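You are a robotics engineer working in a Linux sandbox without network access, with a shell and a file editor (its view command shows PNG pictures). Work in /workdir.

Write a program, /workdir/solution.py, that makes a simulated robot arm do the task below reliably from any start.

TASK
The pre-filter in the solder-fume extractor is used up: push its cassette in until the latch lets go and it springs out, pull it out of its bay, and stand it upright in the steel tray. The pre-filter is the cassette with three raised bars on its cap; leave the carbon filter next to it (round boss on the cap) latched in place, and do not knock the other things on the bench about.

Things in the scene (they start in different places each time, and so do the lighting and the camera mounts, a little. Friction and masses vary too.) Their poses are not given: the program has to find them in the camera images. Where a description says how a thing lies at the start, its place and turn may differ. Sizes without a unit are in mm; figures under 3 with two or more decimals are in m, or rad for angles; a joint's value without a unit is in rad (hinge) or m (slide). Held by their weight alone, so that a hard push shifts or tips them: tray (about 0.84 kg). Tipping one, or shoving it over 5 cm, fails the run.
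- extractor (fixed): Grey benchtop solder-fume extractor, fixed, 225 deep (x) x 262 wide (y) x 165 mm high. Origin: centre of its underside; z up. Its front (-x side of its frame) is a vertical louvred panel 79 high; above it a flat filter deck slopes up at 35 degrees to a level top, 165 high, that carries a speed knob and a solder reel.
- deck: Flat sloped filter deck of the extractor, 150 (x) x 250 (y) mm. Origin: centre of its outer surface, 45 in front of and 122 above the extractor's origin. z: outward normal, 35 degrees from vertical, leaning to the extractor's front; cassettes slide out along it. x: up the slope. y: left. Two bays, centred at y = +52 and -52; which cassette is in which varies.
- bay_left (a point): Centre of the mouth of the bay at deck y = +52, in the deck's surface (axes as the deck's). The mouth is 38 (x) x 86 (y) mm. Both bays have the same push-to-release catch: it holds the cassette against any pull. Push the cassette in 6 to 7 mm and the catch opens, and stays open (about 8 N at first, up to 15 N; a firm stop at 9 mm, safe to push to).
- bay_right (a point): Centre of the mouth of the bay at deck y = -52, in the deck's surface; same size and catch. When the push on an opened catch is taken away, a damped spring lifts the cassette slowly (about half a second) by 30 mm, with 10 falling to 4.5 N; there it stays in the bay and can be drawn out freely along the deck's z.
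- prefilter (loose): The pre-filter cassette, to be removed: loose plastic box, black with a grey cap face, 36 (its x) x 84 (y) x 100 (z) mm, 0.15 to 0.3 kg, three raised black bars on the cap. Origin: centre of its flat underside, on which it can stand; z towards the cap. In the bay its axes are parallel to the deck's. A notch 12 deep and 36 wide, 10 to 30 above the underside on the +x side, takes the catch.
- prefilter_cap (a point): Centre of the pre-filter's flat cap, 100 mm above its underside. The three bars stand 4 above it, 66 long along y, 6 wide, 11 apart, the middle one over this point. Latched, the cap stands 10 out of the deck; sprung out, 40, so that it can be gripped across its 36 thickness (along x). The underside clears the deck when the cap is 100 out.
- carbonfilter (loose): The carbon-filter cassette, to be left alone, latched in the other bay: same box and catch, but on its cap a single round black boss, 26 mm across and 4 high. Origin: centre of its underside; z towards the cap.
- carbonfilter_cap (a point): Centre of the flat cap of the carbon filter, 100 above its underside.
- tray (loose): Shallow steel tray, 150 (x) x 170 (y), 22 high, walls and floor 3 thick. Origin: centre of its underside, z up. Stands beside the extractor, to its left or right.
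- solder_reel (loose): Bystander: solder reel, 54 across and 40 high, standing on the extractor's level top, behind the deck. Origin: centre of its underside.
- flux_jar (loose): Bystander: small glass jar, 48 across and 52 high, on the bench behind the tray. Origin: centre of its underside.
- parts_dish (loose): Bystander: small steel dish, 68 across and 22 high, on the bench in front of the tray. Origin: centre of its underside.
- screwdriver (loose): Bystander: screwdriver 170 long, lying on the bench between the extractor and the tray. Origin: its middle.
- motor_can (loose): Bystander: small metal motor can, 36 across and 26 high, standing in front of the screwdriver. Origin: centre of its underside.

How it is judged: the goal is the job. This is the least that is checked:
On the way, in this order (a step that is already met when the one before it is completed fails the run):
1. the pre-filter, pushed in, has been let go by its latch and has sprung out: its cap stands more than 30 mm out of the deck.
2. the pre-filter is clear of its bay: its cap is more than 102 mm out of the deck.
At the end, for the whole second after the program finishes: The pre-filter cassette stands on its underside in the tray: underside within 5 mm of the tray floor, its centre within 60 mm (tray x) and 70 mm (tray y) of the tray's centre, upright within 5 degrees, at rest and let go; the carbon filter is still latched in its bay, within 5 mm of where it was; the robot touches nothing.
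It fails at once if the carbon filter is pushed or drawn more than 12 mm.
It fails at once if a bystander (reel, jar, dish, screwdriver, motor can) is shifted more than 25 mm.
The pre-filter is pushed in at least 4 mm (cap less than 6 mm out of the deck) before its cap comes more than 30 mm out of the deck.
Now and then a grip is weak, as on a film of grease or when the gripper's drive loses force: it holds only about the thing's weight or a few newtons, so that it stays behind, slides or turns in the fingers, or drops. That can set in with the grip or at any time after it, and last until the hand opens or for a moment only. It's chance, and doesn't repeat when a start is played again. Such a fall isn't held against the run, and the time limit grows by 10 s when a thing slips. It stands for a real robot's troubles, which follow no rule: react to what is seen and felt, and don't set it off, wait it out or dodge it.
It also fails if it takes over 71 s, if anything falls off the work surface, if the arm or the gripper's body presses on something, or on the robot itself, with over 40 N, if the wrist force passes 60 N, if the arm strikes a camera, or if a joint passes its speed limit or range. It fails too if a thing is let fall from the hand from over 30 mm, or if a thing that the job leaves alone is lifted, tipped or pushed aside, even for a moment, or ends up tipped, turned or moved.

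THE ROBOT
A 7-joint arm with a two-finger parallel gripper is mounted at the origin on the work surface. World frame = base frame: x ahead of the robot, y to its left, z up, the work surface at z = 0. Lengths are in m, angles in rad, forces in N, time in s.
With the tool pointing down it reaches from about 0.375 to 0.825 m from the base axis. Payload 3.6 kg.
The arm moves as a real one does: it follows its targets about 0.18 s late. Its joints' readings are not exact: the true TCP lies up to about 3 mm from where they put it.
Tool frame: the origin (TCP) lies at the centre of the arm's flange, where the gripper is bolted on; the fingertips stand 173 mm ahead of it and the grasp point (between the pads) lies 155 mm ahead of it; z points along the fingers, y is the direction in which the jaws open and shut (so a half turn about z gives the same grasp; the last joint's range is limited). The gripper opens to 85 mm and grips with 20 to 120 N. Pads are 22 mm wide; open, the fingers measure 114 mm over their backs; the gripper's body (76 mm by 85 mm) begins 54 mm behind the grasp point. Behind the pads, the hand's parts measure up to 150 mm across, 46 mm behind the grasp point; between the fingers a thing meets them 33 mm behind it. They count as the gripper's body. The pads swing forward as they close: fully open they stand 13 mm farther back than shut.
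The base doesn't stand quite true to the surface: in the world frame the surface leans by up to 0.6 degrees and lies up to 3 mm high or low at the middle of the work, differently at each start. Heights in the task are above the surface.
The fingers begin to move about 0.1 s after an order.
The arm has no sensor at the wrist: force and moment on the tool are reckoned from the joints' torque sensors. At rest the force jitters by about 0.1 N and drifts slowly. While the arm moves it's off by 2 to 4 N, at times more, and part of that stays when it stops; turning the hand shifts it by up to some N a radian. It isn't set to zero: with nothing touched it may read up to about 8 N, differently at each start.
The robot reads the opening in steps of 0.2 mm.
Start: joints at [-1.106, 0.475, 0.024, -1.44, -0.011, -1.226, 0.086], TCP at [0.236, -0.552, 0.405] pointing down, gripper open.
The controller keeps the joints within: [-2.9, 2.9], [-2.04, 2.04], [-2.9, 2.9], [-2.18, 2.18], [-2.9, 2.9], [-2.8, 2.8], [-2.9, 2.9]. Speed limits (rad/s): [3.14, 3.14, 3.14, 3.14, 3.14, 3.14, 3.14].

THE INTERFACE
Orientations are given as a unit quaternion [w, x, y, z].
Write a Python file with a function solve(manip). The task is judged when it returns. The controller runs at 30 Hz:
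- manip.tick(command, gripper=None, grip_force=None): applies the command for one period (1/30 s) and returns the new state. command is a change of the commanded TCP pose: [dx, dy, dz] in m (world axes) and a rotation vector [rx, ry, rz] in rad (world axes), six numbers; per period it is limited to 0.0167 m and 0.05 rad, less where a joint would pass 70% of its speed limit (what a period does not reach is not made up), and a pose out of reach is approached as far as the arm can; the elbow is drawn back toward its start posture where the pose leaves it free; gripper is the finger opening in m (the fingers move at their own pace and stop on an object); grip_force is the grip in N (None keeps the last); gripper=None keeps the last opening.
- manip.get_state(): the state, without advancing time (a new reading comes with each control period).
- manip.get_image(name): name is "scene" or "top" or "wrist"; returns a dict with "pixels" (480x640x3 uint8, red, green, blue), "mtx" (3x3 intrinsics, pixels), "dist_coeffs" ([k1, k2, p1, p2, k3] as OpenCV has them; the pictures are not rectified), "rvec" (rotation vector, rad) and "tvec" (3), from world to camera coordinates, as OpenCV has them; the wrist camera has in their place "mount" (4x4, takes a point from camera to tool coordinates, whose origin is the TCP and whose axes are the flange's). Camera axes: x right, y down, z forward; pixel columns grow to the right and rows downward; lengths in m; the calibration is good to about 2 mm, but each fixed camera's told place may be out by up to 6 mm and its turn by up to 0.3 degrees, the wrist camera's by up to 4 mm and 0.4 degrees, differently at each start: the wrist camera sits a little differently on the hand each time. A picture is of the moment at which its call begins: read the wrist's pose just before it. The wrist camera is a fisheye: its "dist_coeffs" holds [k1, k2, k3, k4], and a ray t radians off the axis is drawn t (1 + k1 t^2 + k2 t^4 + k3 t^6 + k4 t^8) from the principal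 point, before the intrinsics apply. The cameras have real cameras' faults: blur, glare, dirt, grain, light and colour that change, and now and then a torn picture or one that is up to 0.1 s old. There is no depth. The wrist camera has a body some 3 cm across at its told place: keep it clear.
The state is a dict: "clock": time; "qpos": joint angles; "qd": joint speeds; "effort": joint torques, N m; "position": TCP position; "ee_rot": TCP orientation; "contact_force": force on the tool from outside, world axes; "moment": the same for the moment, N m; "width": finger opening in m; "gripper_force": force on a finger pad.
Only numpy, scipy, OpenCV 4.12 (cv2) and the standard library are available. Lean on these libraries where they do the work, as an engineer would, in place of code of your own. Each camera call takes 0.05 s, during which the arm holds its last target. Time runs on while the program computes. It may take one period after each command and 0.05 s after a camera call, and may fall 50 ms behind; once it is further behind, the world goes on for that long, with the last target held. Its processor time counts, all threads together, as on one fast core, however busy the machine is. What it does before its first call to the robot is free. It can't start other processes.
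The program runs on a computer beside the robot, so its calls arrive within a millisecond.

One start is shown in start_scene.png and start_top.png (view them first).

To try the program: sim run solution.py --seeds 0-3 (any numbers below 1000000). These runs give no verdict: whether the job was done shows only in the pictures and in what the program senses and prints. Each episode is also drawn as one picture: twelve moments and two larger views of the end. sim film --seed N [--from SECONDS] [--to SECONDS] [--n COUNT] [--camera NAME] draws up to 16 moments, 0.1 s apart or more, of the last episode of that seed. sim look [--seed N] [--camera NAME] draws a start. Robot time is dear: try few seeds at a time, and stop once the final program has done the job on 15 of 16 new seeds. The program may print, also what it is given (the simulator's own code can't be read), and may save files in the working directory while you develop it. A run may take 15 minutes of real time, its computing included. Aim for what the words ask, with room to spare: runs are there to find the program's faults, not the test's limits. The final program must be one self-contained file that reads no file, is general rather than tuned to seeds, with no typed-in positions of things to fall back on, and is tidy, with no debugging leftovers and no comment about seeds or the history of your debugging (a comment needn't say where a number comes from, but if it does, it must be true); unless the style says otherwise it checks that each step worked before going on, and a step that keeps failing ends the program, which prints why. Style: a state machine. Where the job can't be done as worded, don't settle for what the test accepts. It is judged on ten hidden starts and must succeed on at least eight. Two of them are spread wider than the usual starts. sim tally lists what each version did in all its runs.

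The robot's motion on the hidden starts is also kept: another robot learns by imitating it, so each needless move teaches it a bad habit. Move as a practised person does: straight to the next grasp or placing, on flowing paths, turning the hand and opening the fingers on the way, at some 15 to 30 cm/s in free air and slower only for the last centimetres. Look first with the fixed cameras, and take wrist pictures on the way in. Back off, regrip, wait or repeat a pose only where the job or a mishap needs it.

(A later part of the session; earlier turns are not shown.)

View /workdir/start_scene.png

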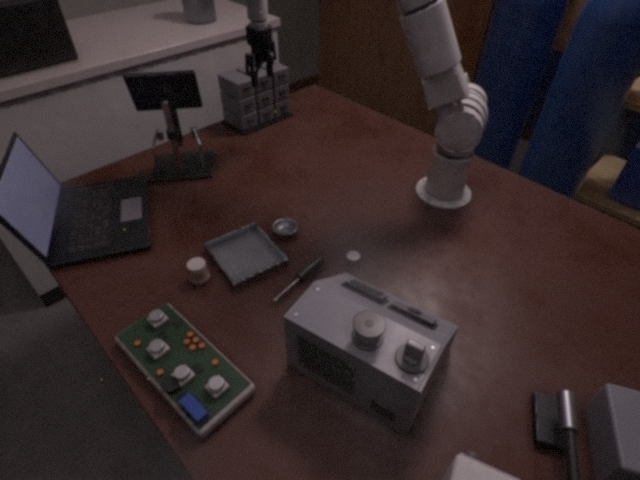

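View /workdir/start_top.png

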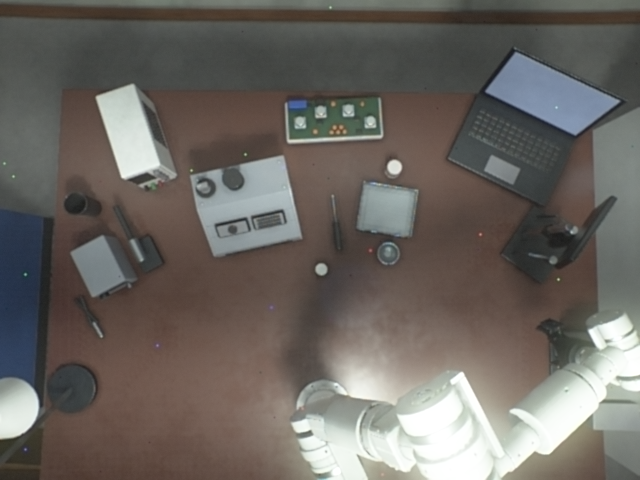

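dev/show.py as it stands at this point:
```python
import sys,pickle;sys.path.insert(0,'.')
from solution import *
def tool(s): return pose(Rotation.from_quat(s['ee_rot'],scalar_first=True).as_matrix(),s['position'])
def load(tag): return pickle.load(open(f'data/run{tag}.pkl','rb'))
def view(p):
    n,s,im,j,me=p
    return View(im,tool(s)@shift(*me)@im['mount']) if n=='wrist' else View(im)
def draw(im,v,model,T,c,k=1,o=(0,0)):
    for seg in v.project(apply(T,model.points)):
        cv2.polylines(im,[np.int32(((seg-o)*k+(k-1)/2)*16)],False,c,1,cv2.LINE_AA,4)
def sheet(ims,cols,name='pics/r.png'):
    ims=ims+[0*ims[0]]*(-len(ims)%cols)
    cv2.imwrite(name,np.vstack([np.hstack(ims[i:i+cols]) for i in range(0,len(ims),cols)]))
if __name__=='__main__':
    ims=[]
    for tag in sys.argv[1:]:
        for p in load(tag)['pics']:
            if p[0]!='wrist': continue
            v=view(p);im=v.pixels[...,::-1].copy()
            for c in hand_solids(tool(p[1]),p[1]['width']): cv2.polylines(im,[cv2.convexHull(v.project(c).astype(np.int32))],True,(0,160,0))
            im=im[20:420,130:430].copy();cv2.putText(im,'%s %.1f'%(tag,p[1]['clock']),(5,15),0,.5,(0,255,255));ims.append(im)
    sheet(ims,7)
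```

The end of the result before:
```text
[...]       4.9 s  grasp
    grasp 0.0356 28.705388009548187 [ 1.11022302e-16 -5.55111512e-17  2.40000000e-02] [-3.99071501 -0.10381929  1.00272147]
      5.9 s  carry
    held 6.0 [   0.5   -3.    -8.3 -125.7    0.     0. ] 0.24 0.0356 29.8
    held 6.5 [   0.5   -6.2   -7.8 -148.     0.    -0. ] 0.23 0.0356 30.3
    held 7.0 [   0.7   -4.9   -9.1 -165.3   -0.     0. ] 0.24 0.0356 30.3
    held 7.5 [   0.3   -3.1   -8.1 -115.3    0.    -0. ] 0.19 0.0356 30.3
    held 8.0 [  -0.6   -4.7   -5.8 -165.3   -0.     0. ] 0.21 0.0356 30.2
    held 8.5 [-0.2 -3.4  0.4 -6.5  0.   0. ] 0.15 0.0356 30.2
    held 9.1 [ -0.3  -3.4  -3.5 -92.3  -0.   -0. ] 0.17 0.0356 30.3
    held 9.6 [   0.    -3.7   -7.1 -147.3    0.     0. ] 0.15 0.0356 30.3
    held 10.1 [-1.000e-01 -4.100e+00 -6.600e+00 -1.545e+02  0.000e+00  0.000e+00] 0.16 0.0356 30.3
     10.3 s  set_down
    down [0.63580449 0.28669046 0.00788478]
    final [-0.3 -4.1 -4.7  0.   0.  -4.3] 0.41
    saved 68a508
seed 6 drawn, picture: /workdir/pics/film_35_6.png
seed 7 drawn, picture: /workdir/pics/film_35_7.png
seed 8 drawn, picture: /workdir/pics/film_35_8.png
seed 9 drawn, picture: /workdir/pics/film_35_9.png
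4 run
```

```bash
cd /workdir; cat > dev/t7.py <<'E'
from show import *
ims=[]
for tag in sys.argv[1:]:
    P=load(tag)['pics']
    for i in (2,3,4,5,8):
        p=P[i];j=P[i+1][3];v=view(p);im=(255*(v.pixels[...,::-1]/255.)**.7).astype(np.uint8)
        k=1.5;o=np.array((150,110))
        im=cv2.resize(im[110:410,150:410],None,fx=k,fy=k,interpolation=cv2.INTER_CUBIC)
        if i<6: draw(im,v,Edges(bezel(.052)+bezel(-.052)),j['deck'],(0,0,255),k,o)
        else:
            for c in hand_solids(tool(p[1]),p[1]['width']): cv2.polylines(im,[cv2.convexHull(((v.project(c)-o)*k).astype(np.int32))],True,(0,160,0))
        cv2.putText(im,'%s %.1f'%(tag,p[1]['clock']),(5,15),0,.5,(0,255,255));ims.append(im)
sheet(ims,5)
E
python3 dev/t7.py 1 2 4 9
```

View /workdir/pics/r.png

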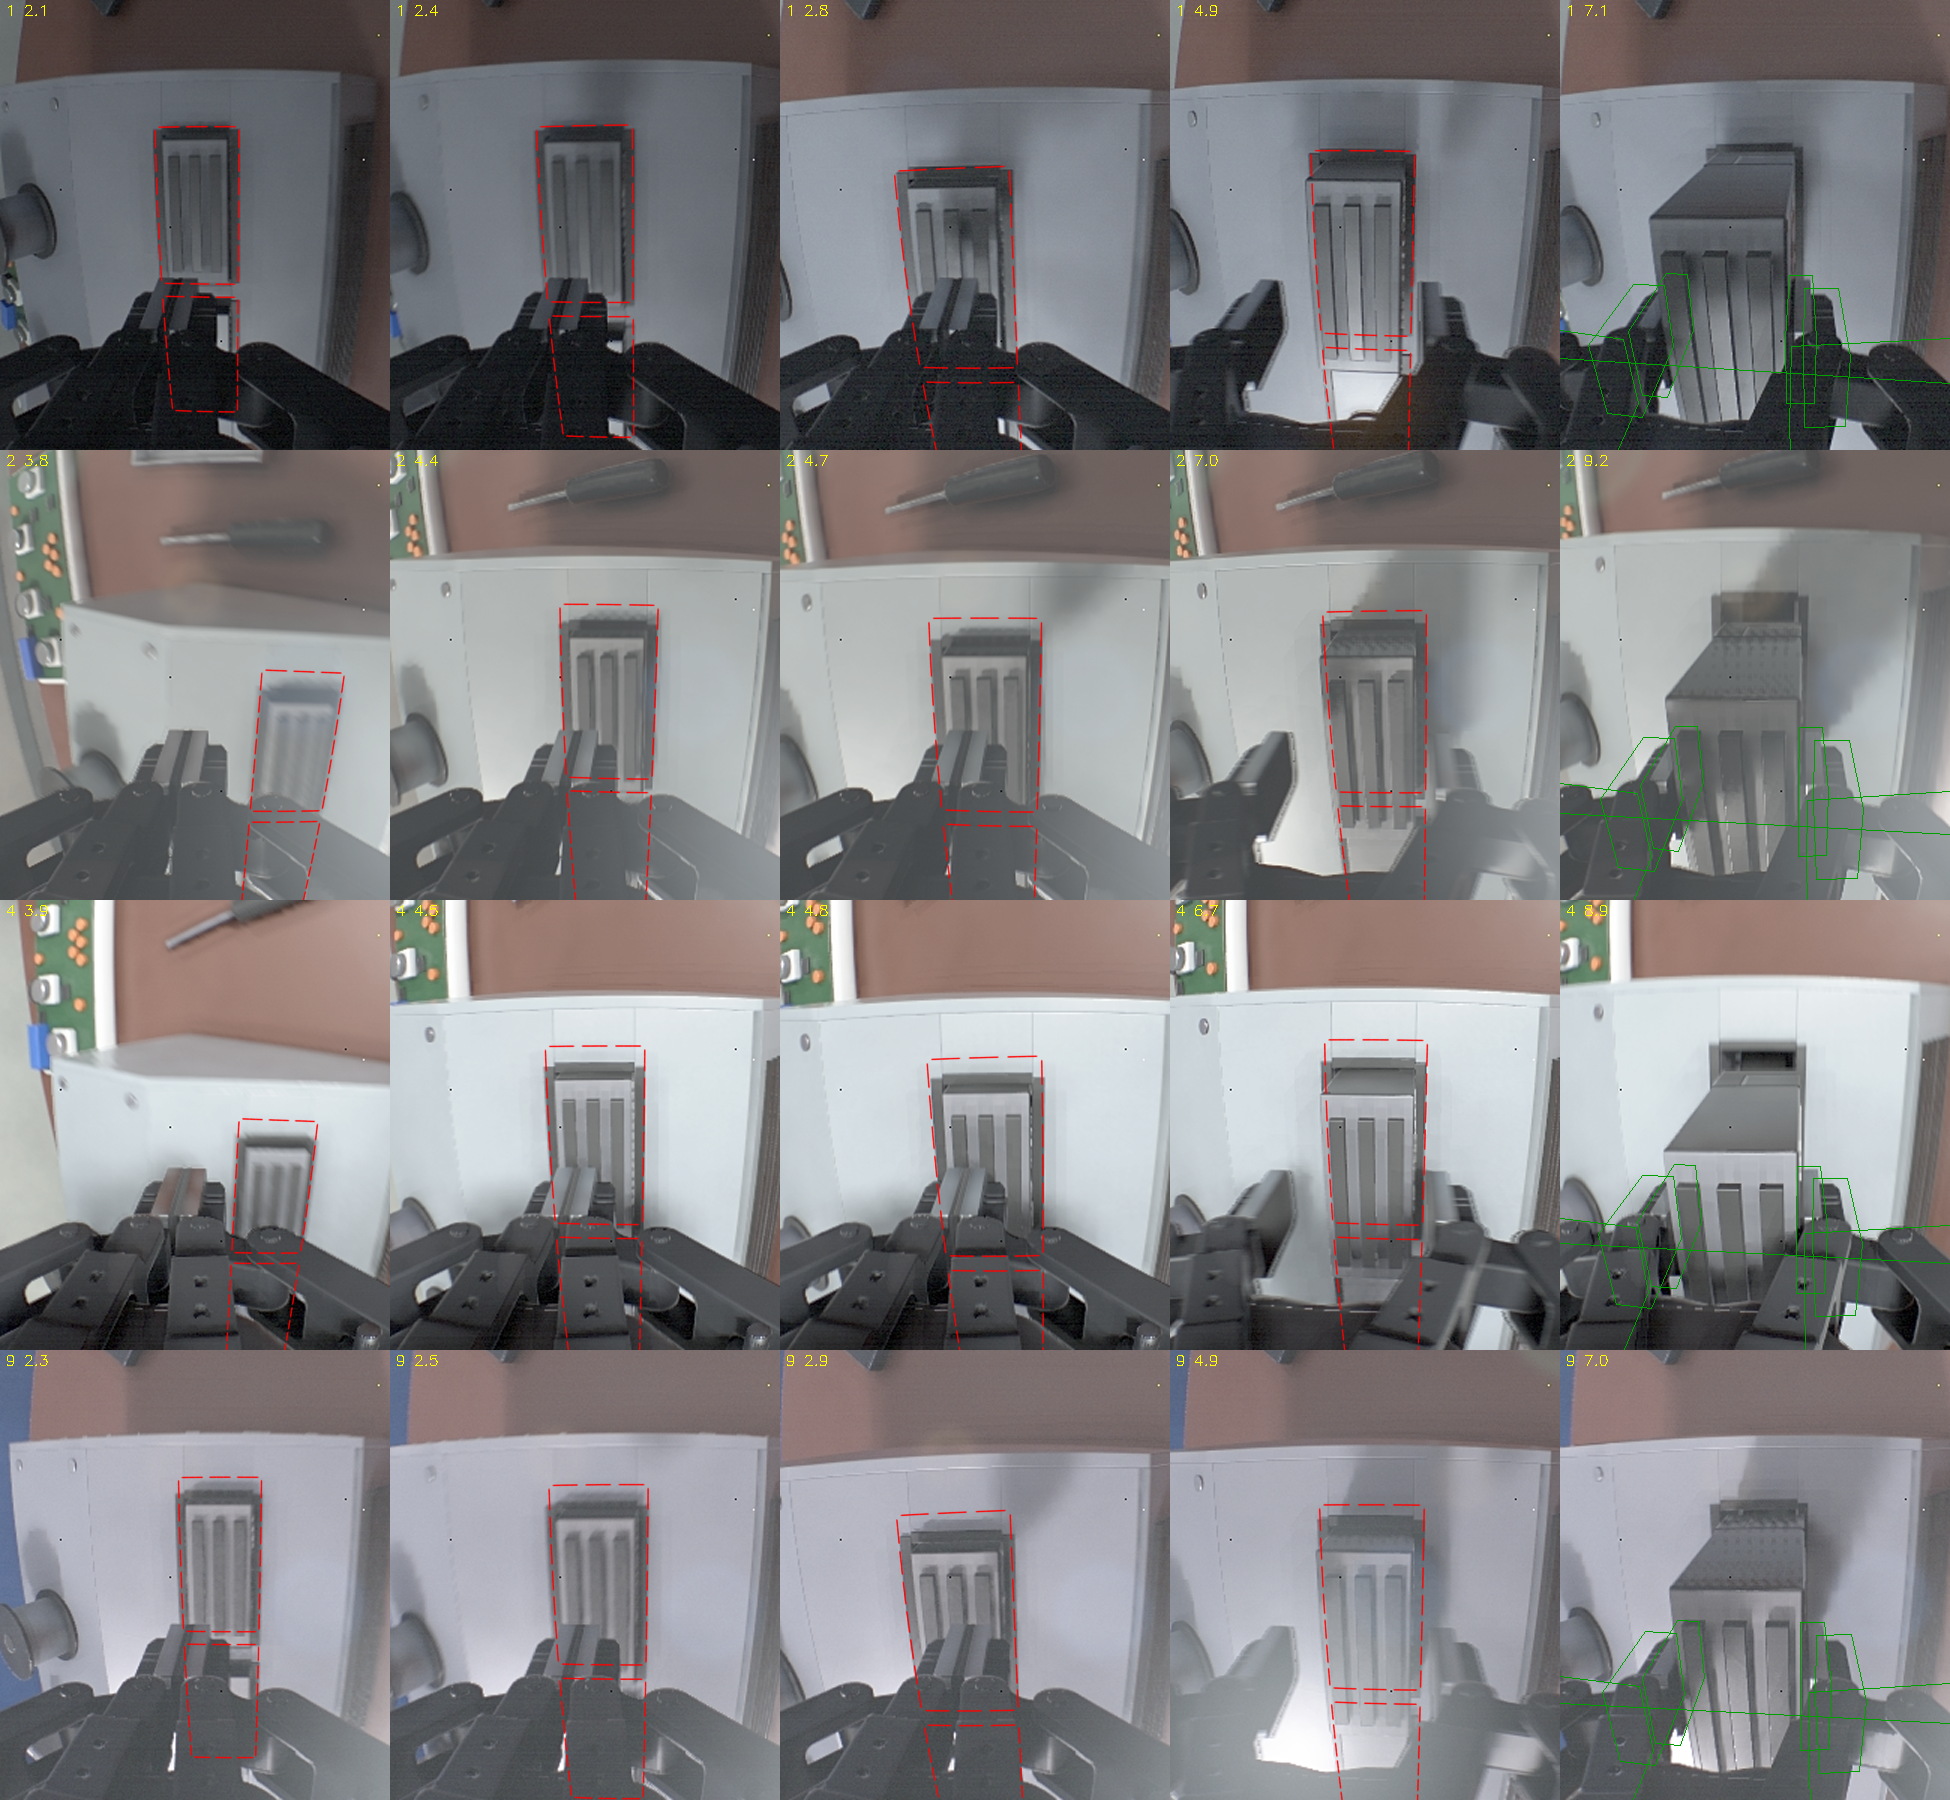

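```bash
cd /workdir; cat > dev/t8.py <<'E'
from show import *
ims=[]
for tag,i in (('0',4),('3',3),('8',3),('1',3)):
    P=load(tag)['pics'];p=P[i];v=view(p);D=P[i+1][3]['deck']
    im=cv2.cvtColor(v.plan(D,(960,640),.0003).astype(np.uint8),cv2.COLOR_LAB2BGR);im=(255*(im/255.)**.7).astype(np.uint8)
    for x in (-80,-75,75): cv2.line(im,(int(320+x/.3),400),(int(320+x/.3),440),(0,255,255))
    for y in (-131,-125,125,131): cv2.line(im,(200,int(480+y/.3)),(240,int(480+y/.3)),(0,255,255))
    ims.append(im[:,:500])
a=np.hstack(ims);ims=[]
for tag,i in (('4',11),('3',11),('8',11),('6',11)):
    p=load(tag)['pics'][i];im=(255*(p[2]['pixels'][...,::-1]/255.)**.6).astype(np.uint8)
    ims.append(cv2.resize(im[150:400,205:330],None,fx=4,fy=4,interpolation=cv2.INTER_CUBIC))
cv2.imwrite('pics/r.png',np.vstack([a,np.hstack(ims)]))
E
python3 dev/t8.py
```

View /workdir/pics/r.png

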